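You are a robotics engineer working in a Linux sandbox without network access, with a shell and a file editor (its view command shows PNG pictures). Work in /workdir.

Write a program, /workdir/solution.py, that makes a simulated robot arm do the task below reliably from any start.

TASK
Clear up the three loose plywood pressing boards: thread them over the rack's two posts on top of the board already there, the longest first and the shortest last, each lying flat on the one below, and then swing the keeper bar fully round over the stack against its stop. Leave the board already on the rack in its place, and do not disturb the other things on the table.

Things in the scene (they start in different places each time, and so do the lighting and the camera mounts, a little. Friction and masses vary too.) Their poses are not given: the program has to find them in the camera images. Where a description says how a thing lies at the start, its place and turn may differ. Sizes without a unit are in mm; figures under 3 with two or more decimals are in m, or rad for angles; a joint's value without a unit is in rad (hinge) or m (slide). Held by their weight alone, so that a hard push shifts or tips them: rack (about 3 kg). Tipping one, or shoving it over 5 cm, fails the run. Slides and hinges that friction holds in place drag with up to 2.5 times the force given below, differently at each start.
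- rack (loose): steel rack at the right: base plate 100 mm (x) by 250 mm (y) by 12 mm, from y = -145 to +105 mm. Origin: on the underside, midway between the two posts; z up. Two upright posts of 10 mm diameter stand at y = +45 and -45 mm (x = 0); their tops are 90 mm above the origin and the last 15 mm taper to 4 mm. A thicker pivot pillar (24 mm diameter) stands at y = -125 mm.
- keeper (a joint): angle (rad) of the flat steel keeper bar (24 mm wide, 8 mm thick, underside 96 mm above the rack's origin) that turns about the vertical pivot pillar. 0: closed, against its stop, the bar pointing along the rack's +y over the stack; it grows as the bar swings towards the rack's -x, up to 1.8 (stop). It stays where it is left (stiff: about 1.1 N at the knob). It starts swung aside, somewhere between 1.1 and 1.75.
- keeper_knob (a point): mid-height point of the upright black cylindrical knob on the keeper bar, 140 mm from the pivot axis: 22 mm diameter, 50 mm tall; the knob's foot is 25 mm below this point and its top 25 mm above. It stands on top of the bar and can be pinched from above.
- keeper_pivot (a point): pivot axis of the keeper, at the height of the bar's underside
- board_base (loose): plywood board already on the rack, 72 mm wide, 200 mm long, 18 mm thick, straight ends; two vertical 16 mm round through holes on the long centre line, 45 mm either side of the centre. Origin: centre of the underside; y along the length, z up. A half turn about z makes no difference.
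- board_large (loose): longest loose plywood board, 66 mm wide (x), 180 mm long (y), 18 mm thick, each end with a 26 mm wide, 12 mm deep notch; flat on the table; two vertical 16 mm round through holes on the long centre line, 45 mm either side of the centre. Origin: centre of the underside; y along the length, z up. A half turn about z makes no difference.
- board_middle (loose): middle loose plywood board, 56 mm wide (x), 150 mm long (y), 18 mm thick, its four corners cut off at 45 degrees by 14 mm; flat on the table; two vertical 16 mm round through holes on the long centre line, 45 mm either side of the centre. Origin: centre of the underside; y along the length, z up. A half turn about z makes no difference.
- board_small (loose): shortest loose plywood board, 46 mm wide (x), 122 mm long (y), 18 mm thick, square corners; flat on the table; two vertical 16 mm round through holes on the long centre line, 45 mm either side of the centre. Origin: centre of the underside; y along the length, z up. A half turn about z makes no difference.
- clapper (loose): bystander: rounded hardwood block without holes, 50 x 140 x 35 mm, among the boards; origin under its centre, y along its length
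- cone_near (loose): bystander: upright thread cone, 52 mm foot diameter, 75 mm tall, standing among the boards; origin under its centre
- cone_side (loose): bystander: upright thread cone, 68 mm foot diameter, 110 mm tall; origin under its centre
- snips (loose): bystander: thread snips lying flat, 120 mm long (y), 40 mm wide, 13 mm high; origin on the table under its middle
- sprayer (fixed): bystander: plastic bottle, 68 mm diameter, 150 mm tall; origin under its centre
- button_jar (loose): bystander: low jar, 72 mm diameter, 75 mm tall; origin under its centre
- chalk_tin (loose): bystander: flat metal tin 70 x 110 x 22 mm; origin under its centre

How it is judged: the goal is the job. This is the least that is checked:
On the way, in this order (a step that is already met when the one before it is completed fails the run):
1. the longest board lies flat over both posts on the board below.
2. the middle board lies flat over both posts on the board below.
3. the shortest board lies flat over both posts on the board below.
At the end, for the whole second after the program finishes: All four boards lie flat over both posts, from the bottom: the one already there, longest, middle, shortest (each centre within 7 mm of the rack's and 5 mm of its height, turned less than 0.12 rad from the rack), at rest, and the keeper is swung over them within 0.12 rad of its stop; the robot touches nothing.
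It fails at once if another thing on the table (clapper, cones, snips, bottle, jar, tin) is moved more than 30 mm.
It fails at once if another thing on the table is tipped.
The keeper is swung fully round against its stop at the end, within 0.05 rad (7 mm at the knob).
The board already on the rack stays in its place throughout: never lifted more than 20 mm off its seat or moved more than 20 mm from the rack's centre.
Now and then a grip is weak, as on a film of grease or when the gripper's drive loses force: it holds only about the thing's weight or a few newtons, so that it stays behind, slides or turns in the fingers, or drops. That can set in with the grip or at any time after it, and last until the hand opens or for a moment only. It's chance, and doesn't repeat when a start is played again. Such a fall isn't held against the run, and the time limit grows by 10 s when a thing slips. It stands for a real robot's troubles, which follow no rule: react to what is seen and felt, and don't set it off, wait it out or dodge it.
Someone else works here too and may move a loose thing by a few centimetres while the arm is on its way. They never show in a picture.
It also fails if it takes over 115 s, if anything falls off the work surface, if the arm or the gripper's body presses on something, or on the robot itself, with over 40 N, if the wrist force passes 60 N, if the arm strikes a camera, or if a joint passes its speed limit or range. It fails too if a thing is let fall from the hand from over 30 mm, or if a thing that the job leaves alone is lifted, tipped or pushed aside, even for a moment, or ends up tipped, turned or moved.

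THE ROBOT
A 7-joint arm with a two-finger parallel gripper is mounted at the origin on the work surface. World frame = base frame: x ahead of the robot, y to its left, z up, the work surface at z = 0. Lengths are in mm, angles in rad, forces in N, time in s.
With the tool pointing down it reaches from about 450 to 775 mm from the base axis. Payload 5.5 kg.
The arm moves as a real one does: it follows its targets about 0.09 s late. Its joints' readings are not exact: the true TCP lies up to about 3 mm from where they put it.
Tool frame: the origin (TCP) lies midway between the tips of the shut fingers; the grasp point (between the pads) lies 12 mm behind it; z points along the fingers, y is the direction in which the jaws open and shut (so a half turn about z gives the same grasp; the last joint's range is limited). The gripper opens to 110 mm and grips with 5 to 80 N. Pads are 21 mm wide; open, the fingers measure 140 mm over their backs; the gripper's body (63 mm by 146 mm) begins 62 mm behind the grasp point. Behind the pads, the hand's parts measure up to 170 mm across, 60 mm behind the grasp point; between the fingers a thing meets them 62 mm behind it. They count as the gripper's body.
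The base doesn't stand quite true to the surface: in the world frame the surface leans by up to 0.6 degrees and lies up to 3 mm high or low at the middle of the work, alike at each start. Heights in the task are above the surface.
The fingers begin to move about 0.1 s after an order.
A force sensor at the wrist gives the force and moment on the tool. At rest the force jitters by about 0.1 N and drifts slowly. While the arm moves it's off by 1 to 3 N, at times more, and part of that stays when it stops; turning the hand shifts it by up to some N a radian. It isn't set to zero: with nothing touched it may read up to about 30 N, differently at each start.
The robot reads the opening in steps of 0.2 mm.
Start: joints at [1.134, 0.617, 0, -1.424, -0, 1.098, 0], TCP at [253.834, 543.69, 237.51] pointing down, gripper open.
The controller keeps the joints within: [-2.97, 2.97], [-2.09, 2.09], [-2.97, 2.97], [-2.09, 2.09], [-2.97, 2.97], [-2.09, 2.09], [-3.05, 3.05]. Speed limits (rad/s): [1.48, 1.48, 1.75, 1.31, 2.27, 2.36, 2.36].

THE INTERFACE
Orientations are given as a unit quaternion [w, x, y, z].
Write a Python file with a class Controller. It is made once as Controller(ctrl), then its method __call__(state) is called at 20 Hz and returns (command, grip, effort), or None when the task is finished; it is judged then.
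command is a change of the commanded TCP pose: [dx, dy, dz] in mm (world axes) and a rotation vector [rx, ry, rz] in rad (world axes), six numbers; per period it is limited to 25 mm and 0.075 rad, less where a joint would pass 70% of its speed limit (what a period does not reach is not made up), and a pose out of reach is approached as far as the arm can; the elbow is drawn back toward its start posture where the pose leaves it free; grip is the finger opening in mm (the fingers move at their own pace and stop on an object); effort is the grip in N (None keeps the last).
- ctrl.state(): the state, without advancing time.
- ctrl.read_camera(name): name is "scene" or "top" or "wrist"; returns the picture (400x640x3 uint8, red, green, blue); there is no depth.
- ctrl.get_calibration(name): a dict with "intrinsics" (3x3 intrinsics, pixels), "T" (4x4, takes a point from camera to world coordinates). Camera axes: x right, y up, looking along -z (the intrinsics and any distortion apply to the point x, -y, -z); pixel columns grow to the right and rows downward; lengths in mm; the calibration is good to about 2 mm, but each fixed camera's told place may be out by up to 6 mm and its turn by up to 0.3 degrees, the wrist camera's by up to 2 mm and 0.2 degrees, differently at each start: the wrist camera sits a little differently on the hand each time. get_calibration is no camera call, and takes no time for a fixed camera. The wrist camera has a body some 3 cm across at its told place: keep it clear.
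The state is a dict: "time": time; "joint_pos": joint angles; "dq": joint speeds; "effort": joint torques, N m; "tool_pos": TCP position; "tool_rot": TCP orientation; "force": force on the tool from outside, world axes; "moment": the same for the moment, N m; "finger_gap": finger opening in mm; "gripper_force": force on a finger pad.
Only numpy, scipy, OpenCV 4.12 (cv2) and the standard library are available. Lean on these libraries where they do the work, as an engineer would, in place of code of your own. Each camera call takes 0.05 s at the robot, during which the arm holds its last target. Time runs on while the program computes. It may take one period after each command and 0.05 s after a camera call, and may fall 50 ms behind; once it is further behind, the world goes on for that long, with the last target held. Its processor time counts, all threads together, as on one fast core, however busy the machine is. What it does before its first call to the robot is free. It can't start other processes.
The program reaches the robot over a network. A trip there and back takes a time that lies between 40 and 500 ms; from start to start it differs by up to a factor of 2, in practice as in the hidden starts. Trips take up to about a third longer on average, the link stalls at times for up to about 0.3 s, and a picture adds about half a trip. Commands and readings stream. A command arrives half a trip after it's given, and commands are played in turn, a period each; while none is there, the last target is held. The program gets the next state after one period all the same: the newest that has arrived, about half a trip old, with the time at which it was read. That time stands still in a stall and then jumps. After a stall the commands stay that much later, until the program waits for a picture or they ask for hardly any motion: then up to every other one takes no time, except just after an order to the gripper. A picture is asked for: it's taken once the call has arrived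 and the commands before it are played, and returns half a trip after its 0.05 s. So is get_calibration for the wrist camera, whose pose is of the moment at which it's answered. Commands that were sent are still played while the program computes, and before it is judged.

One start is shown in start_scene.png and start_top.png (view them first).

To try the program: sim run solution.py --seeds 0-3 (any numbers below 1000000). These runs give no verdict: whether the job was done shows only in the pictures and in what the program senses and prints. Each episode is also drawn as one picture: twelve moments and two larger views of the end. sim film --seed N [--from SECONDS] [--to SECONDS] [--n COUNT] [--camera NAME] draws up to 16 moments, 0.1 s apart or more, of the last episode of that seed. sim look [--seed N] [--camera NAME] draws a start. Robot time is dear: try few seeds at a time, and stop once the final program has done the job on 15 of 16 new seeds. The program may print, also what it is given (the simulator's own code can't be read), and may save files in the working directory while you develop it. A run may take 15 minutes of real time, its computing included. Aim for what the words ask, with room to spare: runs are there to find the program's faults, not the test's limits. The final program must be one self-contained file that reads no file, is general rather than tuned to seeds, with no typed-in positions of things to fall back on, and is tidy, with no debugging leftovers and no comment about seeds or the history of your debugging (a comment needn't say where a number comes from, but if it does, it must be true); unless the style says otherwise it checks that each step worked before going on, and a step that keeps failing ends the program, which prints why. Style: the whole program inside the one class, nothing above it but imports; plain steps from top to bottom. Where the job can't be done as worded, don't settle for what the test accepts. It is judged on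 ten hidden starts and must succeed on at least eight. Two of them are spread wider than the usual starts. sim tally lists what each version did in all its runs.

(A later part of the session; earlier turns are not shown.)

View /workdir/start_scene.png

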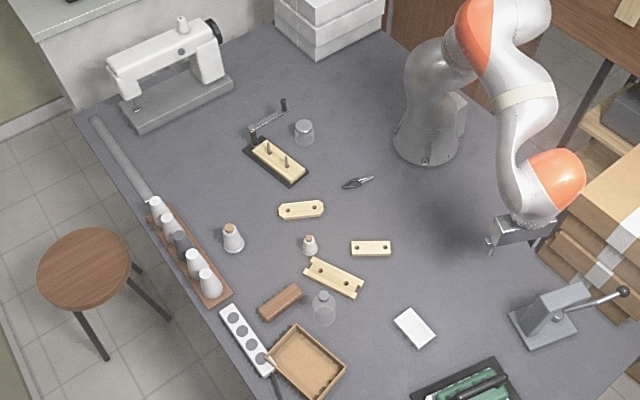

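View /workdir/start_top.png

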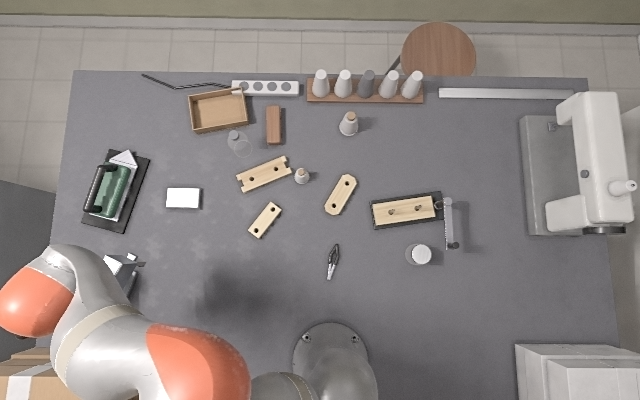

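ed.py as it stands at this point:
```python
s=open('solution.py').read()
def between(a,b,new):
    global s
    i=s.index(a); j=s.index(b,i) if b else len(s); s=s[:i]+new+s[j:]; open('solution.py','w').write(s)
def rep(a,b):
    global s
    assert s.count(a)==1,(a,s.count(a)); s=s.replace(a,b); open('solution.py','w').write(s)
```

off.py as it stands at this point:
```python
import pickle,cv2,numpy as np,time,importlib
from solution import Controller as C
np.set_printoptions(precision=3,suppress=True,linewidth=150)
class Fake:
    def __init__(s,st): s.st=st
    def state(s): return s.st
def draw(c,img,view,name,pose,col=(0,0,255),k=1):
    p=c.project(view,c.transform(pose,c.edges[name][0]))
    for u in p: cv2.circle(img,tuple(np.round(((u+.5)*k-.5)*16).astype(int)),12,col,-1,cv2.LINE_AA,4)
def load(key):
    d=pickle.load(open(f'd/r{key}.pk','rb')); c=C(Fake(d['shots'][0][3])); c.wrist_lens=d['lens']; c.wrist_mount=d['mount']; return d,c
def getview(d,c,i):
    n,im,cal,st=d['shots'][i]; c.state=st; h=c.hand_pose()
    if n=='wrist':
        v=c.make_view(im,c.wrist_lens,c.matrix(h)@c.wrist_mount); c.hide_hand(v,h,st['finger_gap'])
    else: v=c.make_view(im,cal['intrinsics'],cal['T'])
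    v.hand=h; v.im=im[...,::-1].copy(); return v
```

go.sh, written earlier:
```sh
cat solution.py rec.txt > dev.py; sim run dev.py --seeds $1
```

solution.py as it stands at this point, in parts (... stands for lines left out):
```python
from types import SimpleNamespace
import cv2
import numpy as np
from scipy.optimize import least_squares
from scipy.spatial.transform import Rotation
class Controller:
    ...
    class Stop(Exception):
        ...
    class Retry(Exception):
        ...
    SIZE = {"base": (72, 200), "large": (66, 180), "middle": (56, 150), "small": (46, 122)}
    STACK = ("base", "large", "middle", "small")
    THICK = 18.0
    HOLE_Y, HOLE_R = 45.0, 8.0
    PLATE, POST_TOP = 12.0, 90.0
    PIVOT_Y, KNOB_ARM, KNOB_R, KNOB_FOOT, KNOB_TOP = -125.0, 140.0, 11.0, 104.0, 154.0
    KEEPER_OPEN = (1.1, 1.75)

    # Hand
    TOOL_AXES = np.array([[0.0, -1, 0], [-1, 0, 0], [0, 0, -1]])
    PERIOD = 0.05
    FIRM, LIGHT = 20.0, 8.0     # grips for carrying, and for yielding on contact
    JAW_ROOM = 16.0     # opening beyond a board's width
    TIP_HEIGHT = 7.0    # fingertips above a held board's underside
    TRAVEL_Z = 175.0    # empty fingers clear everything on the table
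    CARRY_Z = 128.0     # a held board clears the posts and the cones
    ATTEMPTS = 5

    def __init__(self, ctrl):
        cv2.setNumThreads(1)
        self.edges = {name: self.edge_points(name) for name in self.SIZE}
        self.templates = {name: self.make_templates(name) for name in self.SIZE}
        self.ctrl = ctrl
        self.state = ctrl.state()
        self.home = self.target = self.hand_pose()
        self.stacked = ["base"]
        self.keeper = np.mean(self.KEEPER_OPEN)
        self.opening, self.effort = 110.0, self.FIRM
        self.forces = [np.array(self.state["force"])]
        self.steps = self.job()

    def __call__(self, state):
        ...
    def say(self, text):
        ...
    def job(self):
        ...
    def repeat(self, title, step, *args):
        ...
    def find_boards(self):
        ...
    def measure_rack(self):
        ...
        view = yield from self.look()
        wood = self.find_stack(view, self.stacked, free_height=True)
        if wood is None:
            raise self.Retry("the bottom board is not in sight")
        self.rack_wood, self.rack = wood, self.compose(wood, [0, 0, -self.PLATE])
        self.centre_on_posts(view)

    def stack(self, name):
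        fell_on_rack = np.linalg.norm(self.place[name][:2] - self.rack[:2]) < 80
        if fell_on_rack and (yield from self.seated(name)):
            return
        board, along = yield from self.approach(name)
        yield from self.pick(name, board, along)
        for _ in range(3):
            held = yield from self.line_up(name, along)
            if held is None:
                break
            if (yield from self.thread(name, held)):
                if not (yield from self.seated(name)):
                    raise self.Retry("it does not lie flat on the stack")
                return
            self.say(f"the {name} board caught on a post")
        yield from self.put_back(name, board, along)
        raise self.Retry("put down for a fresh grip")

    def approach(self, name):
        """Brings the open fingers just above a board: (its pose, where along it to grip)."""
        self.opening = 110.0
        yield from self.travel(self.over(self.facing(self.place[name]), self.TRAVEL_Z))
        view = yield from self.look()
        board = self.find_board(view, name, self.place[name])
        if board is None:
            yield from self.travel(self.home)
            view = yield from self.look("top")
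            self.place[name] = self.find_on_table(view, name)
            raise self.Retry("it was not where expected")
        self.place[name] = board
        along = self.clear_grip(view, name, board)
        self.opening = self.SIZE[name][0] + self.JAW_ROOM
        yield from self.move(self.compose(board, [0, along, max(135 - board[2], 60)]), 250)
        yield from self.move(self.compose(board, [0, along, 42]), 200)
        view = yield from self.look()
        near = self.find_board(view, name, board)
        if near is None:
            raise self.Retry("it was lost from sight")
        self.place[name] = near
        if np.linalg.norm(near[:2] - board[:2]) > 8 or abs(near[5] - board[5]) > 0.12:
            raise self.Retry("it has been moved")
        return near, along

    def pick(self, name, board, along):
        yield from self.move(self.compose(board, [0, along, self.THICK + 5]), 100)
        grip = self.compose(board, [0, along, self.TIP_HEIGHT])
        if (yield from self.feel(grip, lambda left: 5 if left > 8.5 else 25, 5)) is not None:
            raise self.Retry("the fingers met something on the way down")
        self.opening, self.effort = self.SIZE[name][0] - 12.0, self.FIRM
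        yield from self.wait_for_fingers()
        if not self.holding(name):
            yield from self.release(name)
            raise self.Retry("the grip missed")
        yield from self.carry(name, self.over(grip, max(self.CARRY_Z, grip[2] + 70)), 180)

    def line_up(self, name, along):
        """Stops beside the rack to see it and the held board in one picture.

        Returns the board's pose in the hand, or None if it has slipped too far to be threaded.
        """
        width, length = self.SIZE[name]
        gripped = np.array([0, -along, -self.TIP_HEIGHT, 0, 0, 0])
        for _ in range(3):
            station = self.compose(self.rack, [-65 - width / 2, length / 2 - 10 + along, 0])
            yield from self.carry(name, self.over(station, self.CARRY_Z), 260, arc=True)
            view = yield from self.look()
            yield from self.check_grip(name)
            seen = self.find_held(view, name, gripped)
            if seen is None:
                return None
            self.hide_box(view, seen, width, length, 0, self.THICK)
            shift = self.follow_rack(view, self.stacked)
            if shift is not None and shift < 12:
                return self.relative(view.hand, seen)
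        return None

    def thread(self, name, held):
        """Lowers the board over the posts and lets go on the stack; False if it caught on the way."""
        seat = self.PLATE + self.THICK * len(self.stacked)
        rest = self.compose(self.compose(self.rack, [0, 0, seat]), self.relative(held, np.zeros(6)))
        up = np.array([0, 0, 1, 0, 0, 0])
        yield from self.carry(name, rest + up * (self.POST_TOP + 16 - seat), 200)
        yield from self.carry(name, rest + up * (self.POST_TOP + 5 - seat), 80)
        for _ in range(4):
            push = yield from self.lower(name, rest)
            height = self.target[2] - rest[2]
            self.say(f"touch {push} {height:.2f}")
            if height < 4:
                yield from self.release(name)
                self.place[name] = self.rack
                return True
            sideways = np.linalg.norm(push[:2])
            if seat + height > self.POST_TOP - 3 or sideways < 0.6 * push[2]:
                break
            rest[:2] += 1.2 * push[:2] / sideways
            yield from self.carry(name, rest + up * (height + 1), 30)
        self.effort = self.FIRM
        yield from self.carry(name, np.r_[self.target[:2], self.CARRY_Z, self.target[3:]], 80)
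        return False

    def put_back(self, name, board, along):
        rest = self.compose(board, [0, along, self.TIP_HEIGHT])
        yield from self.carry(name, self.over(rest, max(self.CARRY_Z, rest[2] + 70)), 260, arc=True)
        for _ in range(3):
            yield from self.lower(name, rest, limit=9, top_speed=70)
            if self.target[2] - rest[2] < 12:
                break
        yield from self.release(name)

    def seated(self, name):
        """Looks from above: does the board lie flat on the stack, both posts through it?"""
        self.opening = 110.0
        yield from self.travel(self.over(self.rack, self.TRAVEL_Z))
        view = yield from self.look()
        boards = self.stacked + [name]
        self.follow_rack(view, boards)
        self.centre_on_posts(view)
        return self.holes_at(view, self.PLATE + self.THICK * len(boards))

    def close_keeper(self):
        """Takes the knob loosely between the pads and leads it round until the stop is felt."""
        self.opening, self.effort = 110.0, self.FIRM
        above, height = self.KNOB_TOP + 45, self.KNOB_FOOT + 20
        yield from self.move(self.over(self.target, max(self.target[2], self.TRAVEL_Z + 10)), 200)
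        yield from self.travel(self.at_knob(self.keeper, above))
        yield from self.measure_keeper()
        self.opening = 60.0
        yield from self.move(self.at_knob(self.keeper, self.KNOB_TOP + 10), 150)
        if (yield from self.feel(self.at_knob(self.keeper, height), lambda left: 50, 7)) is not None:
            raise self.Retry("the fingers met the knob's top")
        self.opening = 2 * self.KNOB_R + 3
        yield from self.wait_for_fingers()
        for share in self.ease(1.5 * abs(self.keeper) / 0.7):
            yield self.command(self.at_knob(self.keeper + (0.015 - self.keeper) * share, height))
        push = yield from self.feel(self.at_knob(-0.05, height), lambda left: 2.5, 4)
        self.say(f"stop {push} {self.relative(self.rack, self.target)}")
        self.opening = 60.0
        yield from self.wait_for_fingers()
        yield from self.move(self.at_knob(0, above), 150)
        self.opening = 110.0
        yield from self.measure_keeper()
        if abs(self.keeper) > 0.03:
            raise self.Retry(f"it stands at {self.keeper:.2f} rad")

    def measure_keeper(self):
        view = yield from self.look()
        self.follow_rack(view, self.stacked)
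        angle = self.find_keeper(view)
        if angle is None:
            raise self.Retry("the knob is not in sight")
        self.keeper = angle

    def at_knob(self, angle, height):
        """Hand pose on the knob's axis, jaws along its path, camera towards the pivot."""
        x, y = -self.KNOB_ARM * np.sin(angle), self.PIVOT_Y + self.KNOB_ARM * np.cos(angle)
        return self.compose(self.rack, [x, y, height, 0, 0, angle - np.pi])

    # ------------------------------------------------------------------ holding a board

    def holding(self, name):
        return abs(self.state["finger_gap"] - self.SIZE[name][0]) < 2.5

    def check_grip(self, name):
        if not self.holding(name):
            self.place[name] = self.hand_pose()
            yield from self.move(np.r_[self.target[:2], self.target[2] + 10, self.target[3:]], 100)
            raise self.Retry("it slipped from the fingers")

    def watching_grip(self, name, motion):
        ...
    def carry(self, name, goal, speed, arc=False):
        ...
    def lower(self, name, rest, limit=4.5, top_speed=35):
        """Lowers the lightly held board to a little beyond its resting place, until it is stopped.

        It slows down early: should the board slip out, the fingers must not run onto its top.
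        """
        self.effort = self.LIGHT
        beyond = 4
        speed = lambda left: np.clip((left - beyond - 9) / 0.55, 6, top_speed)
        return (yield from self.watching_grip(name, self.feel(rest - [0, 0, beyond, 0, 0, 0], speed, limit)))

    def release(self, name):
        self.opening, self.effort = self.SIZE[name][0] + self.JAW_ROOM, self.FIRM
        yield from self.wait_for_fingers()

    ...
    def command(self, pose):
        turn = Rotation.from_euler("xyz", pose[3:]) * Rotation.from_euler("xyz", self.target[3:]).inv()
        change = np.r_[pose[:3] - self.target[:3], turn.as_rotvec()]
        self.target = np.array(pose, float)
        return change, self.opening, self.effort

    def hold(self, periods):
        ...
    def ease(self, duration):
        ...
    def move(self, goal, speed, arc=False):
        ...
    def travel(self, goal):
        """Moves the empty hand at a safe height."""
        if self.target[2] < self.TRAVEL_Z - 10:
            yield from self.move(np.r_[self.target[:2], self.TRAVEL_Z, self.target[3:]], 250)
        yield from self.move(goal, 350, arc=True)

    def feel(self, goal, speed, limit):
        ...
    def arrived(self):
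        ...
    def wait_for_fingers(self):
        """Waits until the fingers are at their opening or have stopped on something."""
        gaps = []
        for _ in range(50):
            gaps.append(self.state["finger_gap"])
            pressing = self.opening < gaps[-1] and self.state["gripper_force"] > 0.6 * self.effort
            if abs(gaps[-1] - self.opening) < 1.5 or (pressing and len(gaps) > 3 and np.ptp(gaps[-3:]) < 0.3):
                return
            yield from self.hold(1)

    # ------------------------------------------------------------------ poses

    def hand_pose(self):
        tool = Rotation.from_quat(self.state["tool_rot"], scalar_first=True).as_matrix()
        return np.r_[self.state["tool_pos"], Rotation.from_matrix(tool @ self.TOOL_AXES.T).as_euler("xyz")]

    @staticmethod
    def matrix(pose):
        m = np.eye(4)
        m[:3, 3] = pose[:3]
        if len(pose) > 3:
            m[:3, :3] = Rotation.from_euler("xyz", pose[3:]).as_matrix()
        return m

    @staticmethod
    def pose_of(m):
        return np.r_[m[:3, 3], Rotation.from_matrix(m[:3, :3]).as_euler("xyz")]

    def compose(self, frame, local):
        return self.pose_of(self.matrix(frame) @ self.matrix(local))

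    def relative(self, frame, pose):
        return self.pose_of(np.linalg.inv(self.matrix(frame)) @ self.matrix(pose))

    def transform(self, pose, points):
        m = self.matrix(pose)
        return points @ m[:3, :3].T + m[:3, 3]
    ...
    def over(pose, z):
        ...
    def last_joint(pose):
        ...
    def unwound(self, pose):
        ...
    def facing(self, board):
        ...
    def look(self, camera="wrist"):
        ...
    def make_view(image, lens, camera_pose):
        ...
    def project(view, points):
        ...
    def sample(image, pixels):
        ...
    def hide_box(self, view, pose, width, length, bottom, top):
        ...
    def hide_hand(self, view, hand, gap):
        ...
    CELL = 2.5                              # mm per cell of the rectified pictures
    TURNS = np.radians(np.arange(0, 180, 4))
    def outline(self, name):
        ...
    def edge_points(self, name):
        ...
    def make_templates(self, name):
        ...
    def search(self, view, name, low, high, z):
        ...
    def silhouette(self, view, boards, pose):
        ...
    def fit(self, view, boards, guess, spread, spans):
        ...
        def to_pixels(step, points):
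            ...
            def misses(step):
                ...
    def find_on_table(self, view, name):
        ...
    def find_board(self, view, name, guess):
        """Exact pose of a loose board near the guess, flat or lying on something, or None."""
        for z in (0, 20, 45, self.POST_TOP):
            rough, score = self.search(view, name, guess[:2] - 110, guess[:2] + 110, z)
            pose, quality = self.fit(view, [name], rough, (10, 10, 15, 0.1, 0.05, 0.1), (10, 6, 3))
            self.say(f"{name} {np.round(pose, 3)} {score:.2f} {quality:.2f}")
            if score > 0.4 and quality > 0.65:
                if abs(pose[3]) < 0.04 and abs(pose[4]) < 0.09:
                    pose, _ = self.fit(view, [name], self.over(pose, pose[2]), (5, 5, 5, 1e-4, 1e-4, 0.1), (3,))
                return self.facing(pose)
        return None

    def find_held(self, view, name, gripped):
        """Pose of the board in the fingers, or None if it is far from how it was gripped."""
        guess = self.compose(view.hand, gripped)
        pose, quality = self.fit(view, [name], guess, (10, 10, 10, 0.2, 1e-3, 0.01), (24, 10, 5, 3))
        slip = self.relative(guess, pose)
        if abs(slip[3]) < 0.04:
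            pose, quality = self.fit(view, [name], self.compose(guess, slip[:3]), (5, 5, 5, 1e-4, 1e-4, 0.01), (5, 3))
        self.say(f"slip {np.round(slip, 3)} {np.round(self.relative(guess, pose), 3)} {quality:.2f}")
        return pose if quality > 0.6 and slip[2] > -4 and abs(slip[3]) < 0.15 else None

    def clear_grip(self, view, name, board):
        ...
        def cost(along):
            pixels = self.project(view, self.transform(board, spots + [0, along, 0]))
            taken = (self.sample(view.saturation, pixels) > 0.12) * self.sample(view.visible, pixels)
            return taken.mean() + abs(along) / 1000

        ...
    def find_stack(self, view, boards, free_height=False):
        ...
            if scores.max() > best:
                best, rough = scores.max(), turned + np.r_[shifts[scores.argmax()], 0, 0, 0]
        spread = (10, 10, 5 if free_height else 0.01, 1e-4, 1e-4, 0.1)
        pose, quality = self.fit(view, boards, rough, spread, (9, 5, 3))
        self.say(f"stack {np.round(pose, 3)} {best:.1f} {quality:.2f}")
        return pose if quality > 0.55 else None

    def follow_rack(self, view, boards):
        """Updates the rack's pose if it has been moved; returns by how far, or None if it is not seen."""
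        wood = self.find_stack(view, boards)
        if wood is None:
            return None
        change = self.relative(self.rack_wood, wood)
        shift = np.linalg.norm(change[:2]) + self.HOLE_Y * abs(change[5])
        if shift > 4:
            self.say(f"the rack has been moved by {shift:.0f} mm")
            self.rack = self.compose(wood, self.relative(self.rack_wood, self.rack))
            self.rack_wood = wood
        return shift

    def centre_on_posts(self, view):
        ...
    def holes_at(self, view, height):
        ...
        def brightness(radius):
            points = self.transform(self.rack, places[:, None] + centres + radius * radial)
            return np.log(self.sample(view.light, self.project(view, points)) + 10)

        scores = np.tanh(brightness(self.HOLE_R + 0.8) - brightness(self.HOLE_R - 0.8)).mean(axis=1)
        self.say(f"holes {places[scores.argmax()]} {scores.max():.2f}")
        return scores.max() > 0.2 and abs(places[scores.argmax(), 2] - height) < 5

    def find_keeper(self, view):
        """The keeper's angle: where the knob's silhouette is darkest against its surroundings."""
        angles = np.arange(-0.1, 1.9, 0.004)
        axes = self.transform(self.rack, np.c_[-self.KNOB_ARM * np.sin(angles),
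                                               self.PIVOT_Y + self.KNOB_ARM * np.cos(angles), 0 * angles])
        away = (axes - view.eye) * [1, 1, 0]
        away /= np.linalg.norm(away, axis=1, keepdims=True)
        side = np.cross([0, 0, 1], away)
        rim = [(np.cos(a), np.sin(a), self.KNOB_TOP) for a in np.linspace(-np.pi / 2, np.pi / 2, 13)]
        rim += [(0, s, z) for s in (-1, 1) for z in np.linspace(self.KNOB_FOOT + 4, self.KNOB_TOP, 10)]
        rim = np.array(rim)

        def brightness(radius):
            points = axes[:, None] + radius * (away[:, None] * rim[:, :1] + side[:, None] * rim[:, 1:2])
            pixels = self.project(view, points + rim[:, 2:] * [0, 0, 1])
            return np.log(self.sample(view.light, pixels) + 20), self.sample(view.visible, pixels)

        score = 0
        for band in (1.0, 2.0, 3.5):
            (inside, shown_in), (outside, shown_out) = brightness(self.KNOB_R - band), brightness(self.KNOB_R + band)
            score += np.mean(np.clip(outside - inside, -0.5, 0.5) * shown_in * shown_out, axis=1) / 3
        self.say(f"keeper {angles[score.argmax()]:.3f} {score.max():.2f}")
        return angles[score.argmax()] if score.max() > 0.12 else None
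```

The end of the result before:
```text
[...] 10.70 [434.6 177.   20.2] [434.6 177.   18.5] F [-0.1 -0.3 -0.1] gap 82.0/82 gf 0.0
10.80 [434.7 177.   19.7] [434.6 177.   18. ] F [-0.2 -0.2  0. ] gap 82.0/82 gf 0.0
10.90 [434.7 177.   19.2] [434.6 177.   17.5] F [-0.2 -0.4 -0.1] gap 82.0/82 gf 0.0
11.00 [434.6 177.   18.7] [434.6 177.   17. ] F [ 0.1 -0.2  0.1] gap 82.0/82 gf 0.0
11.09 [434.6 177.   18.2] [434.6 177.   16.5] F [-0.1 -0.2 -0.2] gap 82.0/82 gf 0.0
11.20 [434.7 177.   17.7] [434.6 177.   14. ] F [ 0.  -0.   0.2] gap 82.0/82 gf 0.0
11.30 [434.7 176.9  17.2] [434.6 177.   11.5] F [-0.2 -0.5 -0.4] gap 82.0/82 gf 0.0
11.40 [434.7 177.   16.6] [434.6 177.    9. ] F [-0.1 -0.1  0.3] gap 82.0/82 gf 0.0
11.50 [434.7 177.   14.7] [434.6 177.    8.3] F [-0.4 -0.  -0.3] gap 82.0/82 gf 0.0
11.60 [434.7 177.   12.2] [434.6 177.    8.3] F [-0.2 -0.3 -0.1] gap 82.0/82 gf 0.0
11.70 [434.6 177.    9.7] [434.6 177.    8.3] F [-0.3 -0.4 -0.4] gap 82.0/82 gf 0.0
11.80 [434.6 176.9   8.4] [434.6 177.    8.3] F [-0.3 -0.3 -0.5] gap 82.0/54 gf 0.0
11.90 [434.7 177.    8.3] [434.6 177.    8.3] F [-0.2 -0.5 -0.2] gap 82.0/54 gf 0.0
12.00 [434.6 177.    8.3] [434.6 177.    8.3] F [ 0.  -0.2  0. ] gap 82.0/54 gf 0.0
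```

```bash
cd /workdir; python3 - <<'E'
from ed import *
rep('''    FIRM, LIGHT = 20.0, 8.0     # grips for carrying, and for yielding on contact
''','''    EFFORT = 12.0       # ample for a board, yet lets it slide in the pads on a hard contact
    REACH = (425.0, 760.0)
''')
rep("self.opening, self.effort = 110.0, self.FIRM\n        self.forces","self.opening = 110.0\n        self.forces")
rep("return change, self.opening, self.effort","return change, self.opening, self.EFFORT")
rep("0.6 * self.effort","0.6 * self.EFFORT")
rep('''        self.stacked = ["base"]
''','''        self.stacked = ["base"]
        self.fallen = set()
        self.blocked_grips = []
''')
between("    def stack(self","    def approach",'''    def stack(self, name):
        fell_on_rack = np.linalg.norm(self.place[name][:2] - self.rack[:2]) < 80
        if fell_on_rack and (yield from self.seated(name)):
            return
        board, along = yield from self.approach(name)
        grip = yield from self.pick(name, board, along)
        for _ in range(3):
            held = yield from self.line_up(name, self.relative(grip, board))
            if held is None:
                break
            if (yield from self.thread(name, held)):
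                if not (yield from self.seated(name)):
                    raise self.Retry("it does not lie flat on the stack")
                return
            self.say(f"the {name} board caught on a post")
        yield from self.put_back(name, grip)
        raise self.Retry("put down for a fresh grip")

''')
between("    def pick(self","    def seated",'''    def pick(self, name, board, along):
        """Grips a board and lifts it; returns the hand's pose at the grip.

        The fingers creep past the board's top, and all the way down beside one that has fallen.
        """
        yield from self.move(self.compose(board, [0, along, self.THICK + 3]), 100)
        goal = self.compose(board, [0, along, self.TIP_HEIGHT])
        creep_to = 0 if name in self.fallen else self.THICK - self.TIP_HEIGHT - 2.5
        push = yield from self.feel(goal, lambda left: 3.5 if left >= creep_to else 25, 4)
        if push is not None:
            yield from self.move(self.compose(self.target, [0, 0, 0.7]), 20)
            if self.relative(board, self.target)[2] > self.THICK - 3.5:
                self.blocked_grips.append(goal[:2])
                raise self.Retry("the fingers met something on the way down")
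        grip = self.target
        self.opening = self.SIZE[name][0] - 12.0
        yield from self.wait_for_fingers()
        if not self.holding(name):
            yield from self.release(name)
            raise self.Retry("the grip missed")
        yield from self.carry(name, self.raised(grip, self.carry_height(grip)), 180)
        return grip

    def carry_height(self, grip):
        """Low enough to keep a fall short, unless the keeper's knob or the posts are near."""
        knobs = [self.at_knob(angle, 0)[:2] for angle in np.linspace(*self.KEEPER_OPEN, 5)]
        near_knob = np.linalg.norm(knobs - grip[:2], axis=1).min() < 135
        return max(self.KNOB_TOP + 22 if near_knob else self.CARRY_Z, grip[2] + 70)

    def line_up(self, name, gripped):
        """Stops beside the rack to see it and the held board in one picture.

        Returns the board's pose in the hand, or None if it has slipped too far to be threaded.
        """
        width, length = self.SIZE[name]
        for _ in range(3):
            station = self.compose(self.rack, [-85 - width / 2, length / 2 - 10 - gripped[1], 0])
            station[:2] *= max(1, self.REACH[0] / np.linalg.norm(station[:2]))
            yield from self.carry(name, self.over(station, self.target[2]), 260, arc=True)
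            view = yield from self.look()
            yield from self.check_grip(name)
            seen = self.find_held(view, name, gripped)
            if seen is None:
                return None
            self.hide_box(view, seen, width, length, 0, self.THICK)
            shift = self.follow_rack(view, self.stacked)
            if shift is not None and shift < 12:
                return self.relative(view.hand, seen)
        return None

    def thread(self, name, held):
        """Lowers the board over the posts and lets go on the stack; False if it caught on the way."""
        seat = self.PLATE + self.THICK * len(self.stacked)
        rest = self.compose(self.compose(self.rack, [0, 0, seat]), self.relative(held, np.zeros(6)))
        clear = rest[2] + self.POST_TOP - seat
        yield from self.carry(name, self.raised(rest, clear + 18), 220)
        yield from self.carry(name, self.raised(rest, clear + 7), 80)
        for _ in range(4):
            push = yield from self.lower(name, rest)
            self.say(f"touch {push} {self.target[2] - rest[2]:.2f}")
            sideways = 0 if push is None else np.linalg.norm(push[:2])
            if push is not None and sideways > abs(push[2]) and self.target[2] < clear - 3:
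                rest[:2] += 1.2 * push[:2] / sideways
                yield from self.carry(name, self.raised(rest, self.target[2] + 1), 30)
            elif self.target[2] - rest[2] < 13:  # early if the board has slid down the pads
                yield from self.release(name)
                self.place[name] = self.rack
                return True
            else:
                break
        yield from self.carry(name, self.raised(self.target, self.CARRY_Z), 80)
        return False

    def put_back(self, name, grip):
        yield from self.carry(name, self.raised(grip, self.target[2]), 260, arc=True)
        for _ in range(3):
            yield from self.lower(name, grip, limit=8, top_speed=70)
            if self.target[2] - grip[2] < 13:
                break
        yield from self.release(name)

''')
rep('''        self.opening, self.effort = 110.0, self.FIRM
        above''','''        self.opening = 110.0
        above''')
rep("self.move(self.over(self.target, max(self.target[2], self.TRAVEL_Z + 10)), 200)","self.move(self.raised(self.target, above), 200)")
rep('''        self.follow_rack(view, self.stacked)
        angle''','''        self.follow_rack(view, self.stacked, tolerance=0)
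        angle''')
rep('''            self.place[name] = self.hand_pose()
            yield from self.move(np.r_[self.target[:2], self.target[2] + 10, self.target[3:]], 100)
''','''            self.place[name] = self.hand_pose()
            self.fallen.add(name)
            yield from self.move(self.raised(self.target, self.target[2] + 10), 100)
''')
rep('''        """Lowers the lightly held board''','''        """Lowers the held board''')
rep('''        self.effort = self.LIGHT
''','')
rep("self.opening, self.effort = self.SIZE[name][0] + self.JAW_ROOM, self.FIRM","self.opening = self.SIZE[name][0] + self.JAW_ROOM")
rep("np.r_[self.target[:2], self.TRAVEL_Z, self.target[3:]]","self.raised(self.target, self.TRAVEL_Z)")
rep('''    @staticmethod
    def over(pose, z):
''','''    @staticmethod
    def raised(pose, z):
        return np.r_[pose[:2], z, pose[3:]]

    @staticmethod
    def over(pose, z):
        """The level pose above this one."""
''')
rep('''                if abs(pose[3]) < 0.04 and abs(pose[4]) < 0.09:
''','''                on_table = pose[2] - self.rack[2] < 5
                if abs(pose[3]) < (0.08 if on_table else 0.03) and abs(pose[4]) < (0.15 if on_table else 0.07):
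''')
rep('''            pixels = self.project(view, self.transform(board, spots + [0, along, 0]))
            taken = (self.sample(view.saturation, pixels) > 0.12) * self.sample(view.visible, pixels)
            return taken.mean() + abs(along) / 1000
''','''            points = self.transform(board, spots + [0, along, 0])
            pixels = self.project(view, points)
            coloured = (self.sample(view.saturation, pixels) > 0.12) & (self.sample(view.visible, pixels) > 0.5)
            x, y, _ = self.transform(self.relative(self.rack, np.zeros(6)), points).T
            on_plate = (abs(x) < 52) & (abs(y + 20) < 127) & (points[:, 2] < self.rack[2] + self.PLATE)
            tried = any(np.linalg.norm(points.mean(axis=0)[:2] - grip) < 18 for grip in self.blocked_grips)
            return np.mean(coloured | on_plate) + tried + abs(along) / 1000
''')
rep('''    def follow_rack(self, view, boards):''','''    def follow_rack(self, view, boards, tolerance=4.5):''')
rep('''        if shift > 4:
            self.say(f"the rack has been moved by {shift:.0f} mm")
''','''        if shift > tolerance:
''')
rep("        return pose if quality > 0.6 and slip[2] > -4 and abs(slip[3]) < 0.15 else None","        return pose if quality > 0.55 and slip[2] > -4 and abs(slip[3]) < 0.15 else None")
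E
sh go.sh 4-9 > out.txt; grep -Ev "tip|stack \[|\] (base|large|middle|small) \[" out.txt
```

```text
seed 4: ran (77.32 s, 2.36 s of it while the program computed)
  peaks (forces smoothed over 0.04 s; joint_speed as a share of its limit): {'wrist_N': 25.05, 'joint_speed': 0.45}
  printed:
    [  0.6 s] finding the boards: done
    [  5.1 s] measuring the rack: done
    [ 17.3 s] slip [ 0.097  0.104 -0.433 -0.001  0.     0.   ] [ 0.096  0.108 -0.45  -0.     0.     0.   ] 0.91
    [ 23.8 s] touch [-5.202  0.673 13.748] -1.40
    [ 25.8 s] holes [ 0.  0. 48.] 0.56
    [ 25.8 s] stacking the large board: done
    [ 36.3 s] slip [ 0.03  -0.149 -0.053 -0.009 -0.     0.002] [-0.021 -0.121 -0.381 -0.    -0.     0.   ] 0.85
    [ 42.4 s] touch [-3.475  0.856 17.014] -1.62
    [ 44.4 s] holes [ 0.   0.  64.5] 0.53
    [ 44.4 s] stacking the middle board: done
    [ 54.7 s] slip [ 0.014  0.173  0.049 -0.005 -0.     0.   ] [-0.038  0.168 -0.25  -0.    -0.    -0.001] 0.81
    [ 60.0 s] touch [-3.1    0.561 15.034] -1.34
    [ 61.8 s] holes [ 0.  0. 84.] 0.57
    [ 61.8 s] stacking the small board: done
    [ 64.9 s] keeper 1.664 0.31
    [ 73.8 s] stop [-2.936  1.282  2.474] [  2.541  15.18  123.9     0.     -0.      3.115]
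    [ 75.8 s] keeper 0.004 0.27
    [ 75.8 s] closing the keeper: done
    saved 311848
seed 5: ran (75.28 s, 2.18 s of it while the program computed)
  peaks (forces smoothed over 0.04 s; joint_speed as a share of its limit): {'wrist_N': 23.42, 'joint_speed': 0.57}
  printed:
    [  0.6 s] finding the boards: done
    [  5.2 s] measuring the rack: done
    [ 14.8 s] slip [ 0.663 -0.122  0.189 -0.003 -0.     0.001] [ 0.627 -0.087  0.043 -0.    -0.    -0.   ] 0.93
    [ 21.3 s] touch [-2.401  0.303 13.155] -1.00
    [ 23.2 s] holes [ 0.   0.  46.5] 0.75
    [ 23.2 s] stacking the large board: done
    [ 35.9 s] slip [ 0.723 -0.066  0.614 -0.015  0.     0.005] [ 0.563 -0.011 -0.016 -0.     0.     0.002] 0.96
    [ 41.6 s] touch [-2.192  0.784 11.611] -1.38
    [ 43.4 s] holes [ 0.   0.  64.5] 0.77
    [ 43.4 s] stacking the middle board: done
    [ 55.9 s] slip [ 0.719  0.022  0.781 -0.015 -0.     0.   ] [ 0.64   0.088  0.067 -0.    -0.    -0.001] 0.90
    [ 60.8 s] touch [-2.913  0.362  9.374] -0.60
    [ 62.6 s] holes [ 0.   0.  82.5] 0.79
    [ 62.6 s] stacking the small board: done
    [ 65.7 s] keeper 1.140 0.33
    [ 71.9 s] stop [-3.475  0.567  1.899] [ -0.378  14.863 123.991   0.     -0.      3.139]
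    [ 73.7 s] keeper 0.000 0.35
    [ 73.7 s] closing the keeper: done
    saved 321096
seed 6: ran (72.89 s, 2.44 s of it while the program computed)
  peaks (forces smoothed over 0.04 s; joint_speed as a share of its limit): {'wrist_N': 22.68, 'joint_speed': 0.61}
  printed:
    [  0.6 s] finding the boards: done
    [  4.8 s] measuring the rack: done
    [ 15.4 s] slip [ 0.583  0.081 -0.585  0.006 -0.     0.001] [ 0.61   0.015 -0.326  0.    -0.     0.001] 0.79
    [ 22.0 s] touch [-1.653  0.736 11.436] -1.28
    [ 24.1 s] holes [ 0.   0.  46.5] 0.63
    [ 24.1 s] stacking the large board: done
    [ 32.8 s] slip [ 0.83  -0.031  0.382 -0.015 -0.     0.007] [ 0.72   0.037 -0.182 -0.    -0.     0.004] 0.96
    [ 38.2 s] touch [-2.478  0.139 10.351] 0.99
    [ 40.0 s] holes [ 0.   0.  64.5] 0.62
    [ 40.0 s] stacking the middle board: done
    [ 51.0 s] slip [ 0.828  0.468  0.333 -0.012 -0.     0.004] [ 0.732  0.508 -0.13  -0.    -0.     0.001] 0.98
    [ 56.0 s] touch [-2.278 -0.329  6.552] -0.61
    [ 57.8 s] holes [ 0.  0. 84.] 0.60
    [ 57.8 s] stacking the small board: done
    [ 60.9 s] keeper 1.548 0.30
    [ 69.2 s] stop [-3.886  0.208  1.498] [  1.818  15.108 123.91    0.     -0.      3.119]
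    [ 71.3 s] keeper 0.000 0.29
    [ 71.3 s] closing the keeper: done
    saved 347965
seed 7: stopped at 90.01 s: the force at the wrist passed 60 N (90.01 s, 2.43 s of it while the program computed)
  peaks (forces smoothed over 0.04 s; joint_speed as a share of its limit): {'wrist_N': 61.49, 'joint_speed': 0.64}
  printed:
    [  0.7 s] finding the boards: done
    [  5.1 s] measuring the rack: done
    [ 16.9 s] slip [-0.235 -0.005 -0.015 -0.007  0.     0.003] [-0.247  0.091 -0.372 -0.     0.     0.003] 0.70
    [ 23.5 s] touch [-3.047  0.202  9.089] -1.48
    [ 25.6 s] holes [ 0.  0. 48.] 0.77
    [ 25.6 s] stacking the large board: done
    [ 37.3 s] slip [-0.348  0.444 -0.44   0.002  0.     0.001] [-0.324  0.417 -0.34   0.     0.     0.001] 0.62
    [ 43.1 s] touch [-3.577  0.141 10.936] -1.48
    [ 45.2 s] holes [-1.   0.  64.5] 0.66
    [ 45.2 s] stacking the middle board: done
    [ 54.0 s] stacking the small board: it slipped from the fingers
    [ 66.4 s] slip [-0.225  0.165  0.36  -0.007 -0.     0.002] [-0.272  0.181 -0.007 -0.     0.     0.001] 0.88
    [ 71.5 s] touch [-3.309  0.221 10.042] -0.73
    [ 73.5 s] holes [ 0.  0. 84.] 0.74
    [ 73.5 s] stacking the small board: done
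    [ 76.8 s] keeper 1.624 0.34
    [ 85.3 s] stop [-3.865  0.871  1.346] [  1.487  15.071 124.02    0.     -0.      3.124]
    [ 87.2 s] keeper 0.240 0.30
    [ 87.2 s] closing the keeper: it stands at 0.24 rad
    [ 88.5 s] keeper 0.260 0.35
seed 8: ran (76.67 s, 2.22 s of it while the program computed)
  peaks (forces smoothed over 0.04 s; joint_speed as a share of its limit): {'wrist_N': 23.54, 'joint_speed': 0.64}; upsets: ['board_large was moved 16 mm at 6.4 s']
  printed:
    [  0.8 s] finding the boards: done
    [  5.4 s] measuring the rack: done
    [ 15.0 s] slip [-0.779  0.048 -0.464  0.004  0.    -0.001] [-0.74   0.001 -0.268  0.     0.    -0.   ] 0.87
    [ 21.6 s] touch [-0.774 -0.433  4.659] -1.10
    [ 23.8 s] holes [ 0. -1. 45.] 0.68
    [ 23.8 s] stacking the large board: done
    [ 35.2 s] slip [-0.723  0.02   0.38  -0.025  0.     0.002] [-0.94   0.158 -0.807 -0.     0.    -0.001] 0.81
    [ 41.3 s] touch [-2.943  0.239  9.596] -2.00
    [ 43.5 s] holes [ 0.   0.  64.5] 0.58
    [ 43.5 s] stacking the middle board: done
    [ 54.6 s] slip [-0.563  0.348  0.673 -0.021  0.     0.003] [-0.74   0.625 -0.255 -0.     0.    -0.001] 0.75
    [ 59.9 s] touch [-2.389 -0.056  8.695] -1.21
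    [ 61.9 s] holes [ 0.   0.  82.5] 0.73
    [ 61.9 s] stacking the small board: done
    [ 65.2 s] keeper 1.168 0.33
    [ 73.1 s] stop [-3.797  0.196  2.528] [  2.034  15.034 123.942   0.     -0.      3.119]
    [ 75.1 s] keeper 0.000 0.30
    [ 75.1 s] closing the keeper: done
    saved 340627
seed 9: ran (78.48 s, 2.19 s of it while the program computed)
  peaks (forces smoothed over 0.04 s; joint_speed as a share of its limit): {'wrist_N': 26.72, 'joint_speed': 0.52}; upsets: ['board_large was moved 22 mm at 7.4 s']
  printed:
    [  0.7 s] finding the boards: done
    [  5.3 s] measuring the rack: done
    [ 17.8 s] slip [ 1.093 -0.035 -0.162  0.    -0.     0.002] [ 1.111 -0.06  -0.158 -0.    -0.     0.002] 0.92
    [ 24.2 s] touch [-3.441  0.405 10.259] -1.13
    [ 26.4 s] holes [ 0.  0. 45.] 0.59
    [ 26.4 s] stacking the large board: done
    [ 37.1 s] slip [ 1.138  0.005  0.581 -0.017  0.     0.006] [ 0.994 -0.065  0.02  -0.     0.     0.002] 0.81
    [ 43.0 s] touch [-1.133  0.37  10.052] -1.51
    [ 45.1 s] holes [ 0.   1.  64.5] 0.59
    [ 45.1 s] stacking the middle board: done
    [ 56.8 s] slip [ 1.118  0.332  0.575  0.001 -0.     0.002] [ 1.128  0.332  0.627  0.    -0.     0.002] 0.90
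    [ 62.1 s] touch [-4.334  0.995 14.927] -0.67
    [ 64.2 s] holes [ 0.  1. 84.] 0.60
    [ 64.2 s] stacking the small board: done
    [ 67.5 s] keeper 1.120 0.30
    [ 74.9 s] stop [-3.558 -0.303  1.945] [  1.339  15.048 123.985   0.     -0.      3.124]
    [ 76.9 s] keeper -0.004 0.34
    [ 76.9 s] closing the keeper: done
    saved 320547
seed 4 drawn, picture: /workdir/pics/film_12_4.png
seed 5 drawn, picture: /workdir/pics/film_12_5.png
seed 6 drawn, picture: /workdir/pics/film_12_6.png
seed 7 drawn, picture: /workdir/pics/film_12_7.png
seed 8 drawn, picture: /workdir/pics/film_12_8.png
seed 9 drawn, picture: /workdir/pics/film_12_9.png
6 run
```

```bash
cd /workdir; sed -n '/^seed 7/,/^seed 8/p' out.txt | tail -22; sim film --seed 7 --from 83 --to 90 --n 12 --camera wrist; sim film --seed 7 --from 52 --to 55 --n 12; sim tally | tail -3
```

```text
    [ 54.0 s] stacking the small board: it slipped from the fingers
    [ 55.5 s] small [478.688   1.877   0.617   0.022  -0.01    1.349] 0.81 0.96
    [ 57.2 s] small [479.321   2.366   0.264   0.007  -0.024   1.349] 0.75 0.99
    [ 66.4 s] slip [-0.225  0.165  0.36  -0.007 -0.     0.002] [-0.272  0.181 -0.007 -0.     0.     0.001] 0.88
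    [ 66.4 s] stack [699.093 -98.111  13.033  -0.     -0.     -0.174] 29.2 0.96
    [ 71.5 s] touch [-3.309  0.221 10.042] -0.73
    [ 73.5 s] stack [700.16  -98.029  13.033   0.      0.     -0.168] 32.0 0.99
    [ 73.5 s] tip [ -0.25 -44.75  90.  ] 0.24
    [ 73.5 s] tip [ 0.25 44.5  90.  ] 0.41
    [ 73.5 s] holes [ 0.  0. 84.] 0.74
    [ 73.5 s] stacking the small board: done
    [ 76.8 s] stack [699.385 -98.683  13.033   0.     -0.     -0.167] 30.3 0.88
    [ 76.8 s] keeper 1.624 0.34
    [ 85.3 s] stop [-3.865  0.871  1.346] [  1.487  15.071 124.02    0.     -0.      3.124]
    [ 87.2 s] stack [700.994 -96.839  13.033   0.     -0.     -0.171] 27.3 0.74
    [ 87.2 s] keeper 0.240 0.30
    [ 87.2 s] closing the keeper: it stands at 0.24 rad
    [ 88.5 s] stack [700.866 -97.004  13.033   0.     -0.     -0.171] 36.9 0.81
    [ 88.5 s] keeper 0.260 0.35
seed 8: ran (76.67 s, 2.22 s of it while the program computed)
seed 7 drawn, picture: /workdir/pics/film_12_7.png
seed 8 drawn, picture: /workdir/pics/film_12_8.png
picture: /workdir/pics/part_0_7.png
picture: /workdir/pics/part_1_7.png
version 3, dev.py: 3 runs, on seeds 1-3; peak wrist force 18 N, highest fall 0 mm, largest shift of a thing to be left alone 0 mm
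version 4, dev.py: 6 runs, on seeds 4-9; peak wrist force 62 N, highest fall 0 mm, largest shift of a thing to be left alone 0 mm
The program as it stands hasn't run.
```

View /workdir/pics/part_0_7.png

View /workdir/pics/part_1_7.png

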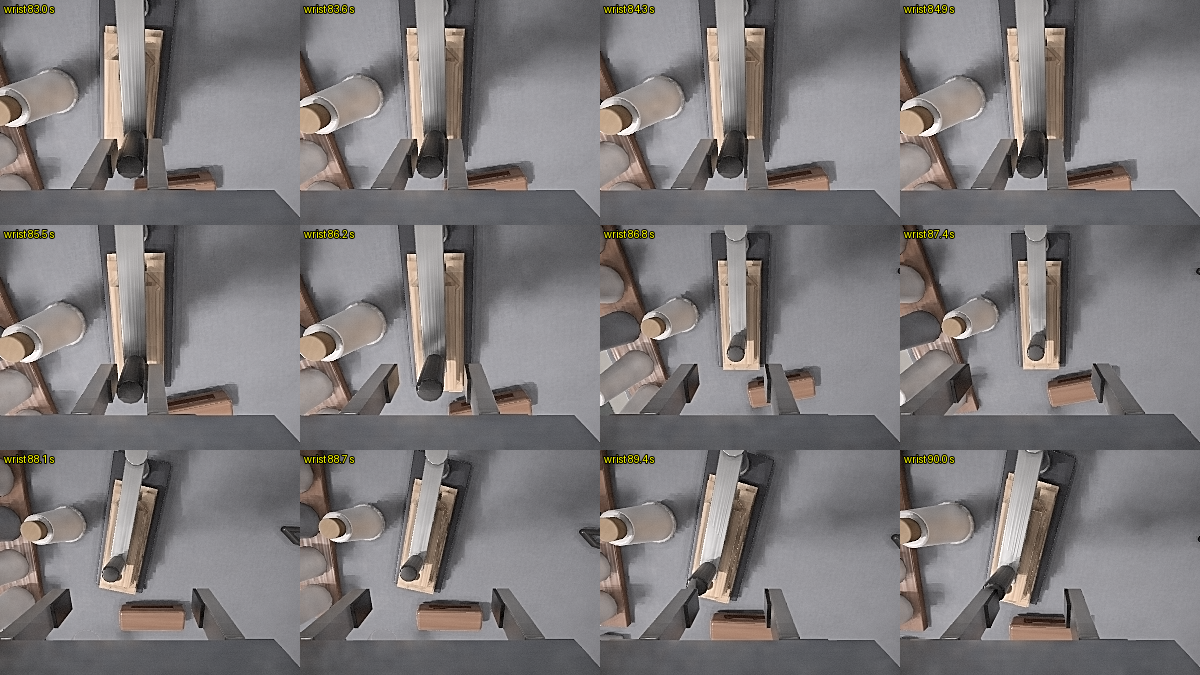

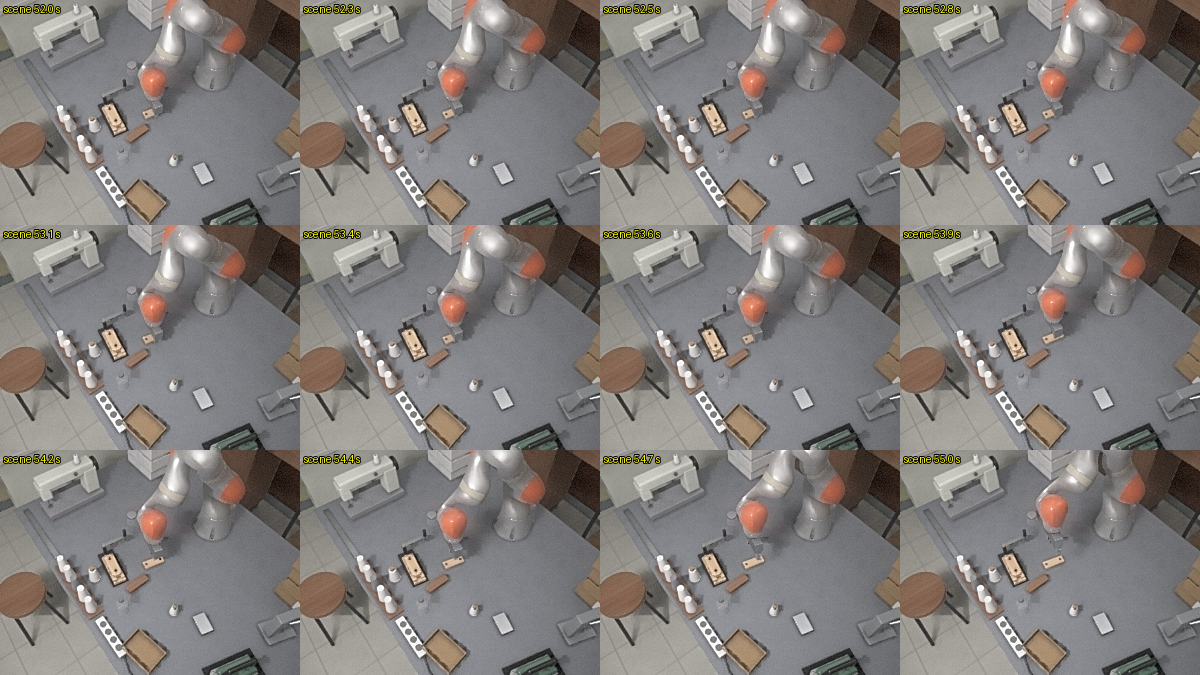

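```bash
cd /workdir; python3 - <<'E'
from ed import *
between("    def find_keeper",None,'''    def find_keeper(self, view):
        """The keeper's angle, or None: where the knob's silhouette is darker than all its surroundings."""
        angles, arms = np.mgrid[-0.08:1.85:0.004, self.KNOB_ARM - 3:self.KNOB_ARM + 3.1:1.5].reshape(2, -1)
        axes = self.transform(self.rack, np.c_[-arms * np.sin(angles), self.PIVOT_Y + arms * np.cos(angles), 0 * arms])
        away = (axes - view.eye) * [1, 1, 0]
        away /= np.linalg.norm(away, axis=1, keepdims=True)
        directions = np.stack([away, np.cross([0, 0, 1], away)], axis=1)
        # Four stretches of the silhouette: both flanks, and both halves of the top's far rim
        flank = np.linspace(self.KNOB_FOOT + 15, self.KNOB_TOP, 8)
        rim = np.linspace(0, 1.2, 8)
        outline = np.array([(0, s, z) for s in (-1, 1) for z in flank]
                           + [(np.cos(a), s * np.sin(a), self.KNOB_TOP) for s in (-1, 1) for a in rim])

        def brightness(radius):
            points = axes[:, None] + radius * outline[:, :2] @ directions + outline[:, 2:] * [0, 0, 1]
            pixels = self.project(view, points)
            return np.log(self.sample(view.light, pixels) + 20), self.sample(view.visible, pixels)

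        contrast = 0
        for band in (1.0, 2.5):
            (inside, shown_in), (outside, shown_out) = brightness(self.KNOB_R - band), brightness(self.KNOB_R + band)
            contrast += np.tanh(2 * (outside - inside)) * shown_in * shown_out / 2
        stretches = contrast.reshape(len(angles), 4, -1).mean(axis=2)
        score = (stretches.min(axis=1) + stretches.mean(axis=1)) / 2
        far = abs(angles - angles[score.argmax()]) > 0.08
        self.say(f"keeper {angles[score.argmax()]:.3f} {arms[score.argmax()]} {score.max():.2f} {stretches[score.argmax()]} next {score[far].max():.2f}")
        return angles[score.argmax()] if score.max() > 0.25 else None
''')
between("    def close_keeper","    def at_knob",'''    def close_keeper(self):
        """Takes the knob loosely between the pads and leads it round until the stop is felt."""
        yield from self.measure_keeper()
        self.opening = 70.0
        height = self.KNOB_FOOT + 20
        yield from self.move(self.at_knob(self.keeper, self.KNOB_TOP + 3), 150)
        creep_to = self.KNOB_TOP - height - 3
        push = yield from self.feel(self.at_knob(self.keeper, height), lambda left: 4 if left > creep_to else 60, 6)
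        if push is not None:
            raise self.Retry("the fingers met the knob's top")
        self.opening = 2 * self.KNOB_R + 3
        yield from self.wait_for_fingers()
        for share in self.ease(1.5 * abs(self.keeper) / 0.8):
            yield self.command(self.at_knob(self.keeper + (0.01 - self.keeper) * share, height))
        push = yield from self.feel(self.at_knob(-0.055, height), lambda left: 3, 4)
        self.say(f"stop {push} {self.relative(self.rack, self.target)}")
        self.opening, self.keeper = 70.0, 0.0
        yield from self.wait_for_fingers()
        yield from self.measure_keeper()
        if abs(self.keeper) > 0.03:
            raise self.Retry(f"it stands at {self.keeper:.2f} rad")

    def measure_keeper(self):
        """Looks at the knob from above where it is thought to be, until it is seen to be there."""
        above = self.KNOB_TOP + 45
        yield from self.move(self.raised(self.target, above), 200)
        self.opening = 110.0
        for _ in range(3):
            if np.linalg.norm(self.at_knob(self.keeper, above)[:2] - self.target[:2]) > 8:
                yield from self.travel(self.at_knob(self.keeper, above))
            view = yield from self.look()
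            self.follow_rack(view, self.stacked, tolerance=0)
            angle = self.find_keeper(view)
            if angle is None:
                self.keeper = (self.keeper + 0.6) % self.KEEPER_OPEN[1]
                continue
            self.keeper = angle
            if np.linalg.norm(self.at_knob(angle, above)[:2] - self.target[:2]) < 25:
                return
        raise self.Retry("the knob is not in sight")

''')
E
cat > t4.py <<'E'
from off import *
import glob,re
W=[]
for f in sorted(glob.glob('d/r*.pk')):
    d,c=load(f[3:-3]); last=None
    for t,i,txt in d['notes']:
        if txt.startswith('stack ['): last=np.array(txt[7:txt.index(']')].split(),float)
        if txt.startswith('keeper'):
            v=getview(d,c,i); c.rack=c.compose(last,[0,0,-12]); t0=time.time(); c.find_keeper(v); W.append(v.im[20:300,140:460])
while len(W)%6: W.append(W[0]*0)
cv2.imwrite('m.png',np.vstack([np.hstack(W[i:i+6]) for i in range(0,len(W),6)]))
E
python3 t4.py
```

View /workdir/m.png

```text
[ 64.3 s] keeper 1.468 137.0 0.61 [0.553 0.675 0.738 0.678] next 0.12
[ 74.8 s] keeper 0.000 137.0 0.72 [0.735 0.686 0.808 0.8  ] next 0.21
[ 64.9 s] keeper 1.668 137.0 0.42 [0.742 0.648 0.415 0.306] next 0.12
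[ 75.8 s] keeper 0.004 137.0 0.57 [0.638 0.423 0.855 0.938] next 0.11
[ 67.5 s] keeper 1.132 138.5 0.54 [0.584 0.528 0.507 0.651] next 0.08
[ 76.9 s] keeper 0.004 137.0 0.67 [0.769 0.757 0.764 0.615] next 0.09
[ 64.9 s] keeper 1.284 138.5 0.60 [0.587 0.601 0.617 0.634] next 0.09
[ 74.1 s] keeper 0.000 137.0 0.72 [0.672 0.76  0.869 0.807] next 0.15
[ 65.7 s] keeper 1.140 137.0 0.55 [0.707 0.598 0.466 0.771] next 0.12
[ 73.7 s] keeper -0.004 137.0 0.74 [0.689 0.746 0.905 0.806] next 0.15
[ 73.5 s] keeper 1.588 137.0 0.48 [0.329 0.497 0.837 0.888] next 0.18
[ 83.4 s] keeper 0.000 137.0 0.67 [0.834 0.602 0.647 0.879] next 0.36
[ 65.2 s] keeper 1.172 141.5 0.41 [0.883 0.355 0.318 0.483] next 0.10
[ 75.1 s] keeper 0.008 138.5 0.61 [0.611 0.54  0.762 0.835] next 0.17
[ 60.9 s] keeper 1.548 138.5 0.47 [0.58  0.657 0.398 0.521] next 0.11
[ 71.3 s] keeper 0.012 137.0 0.63 [0.646 0.535 0.865 0.874] next 0.19
```

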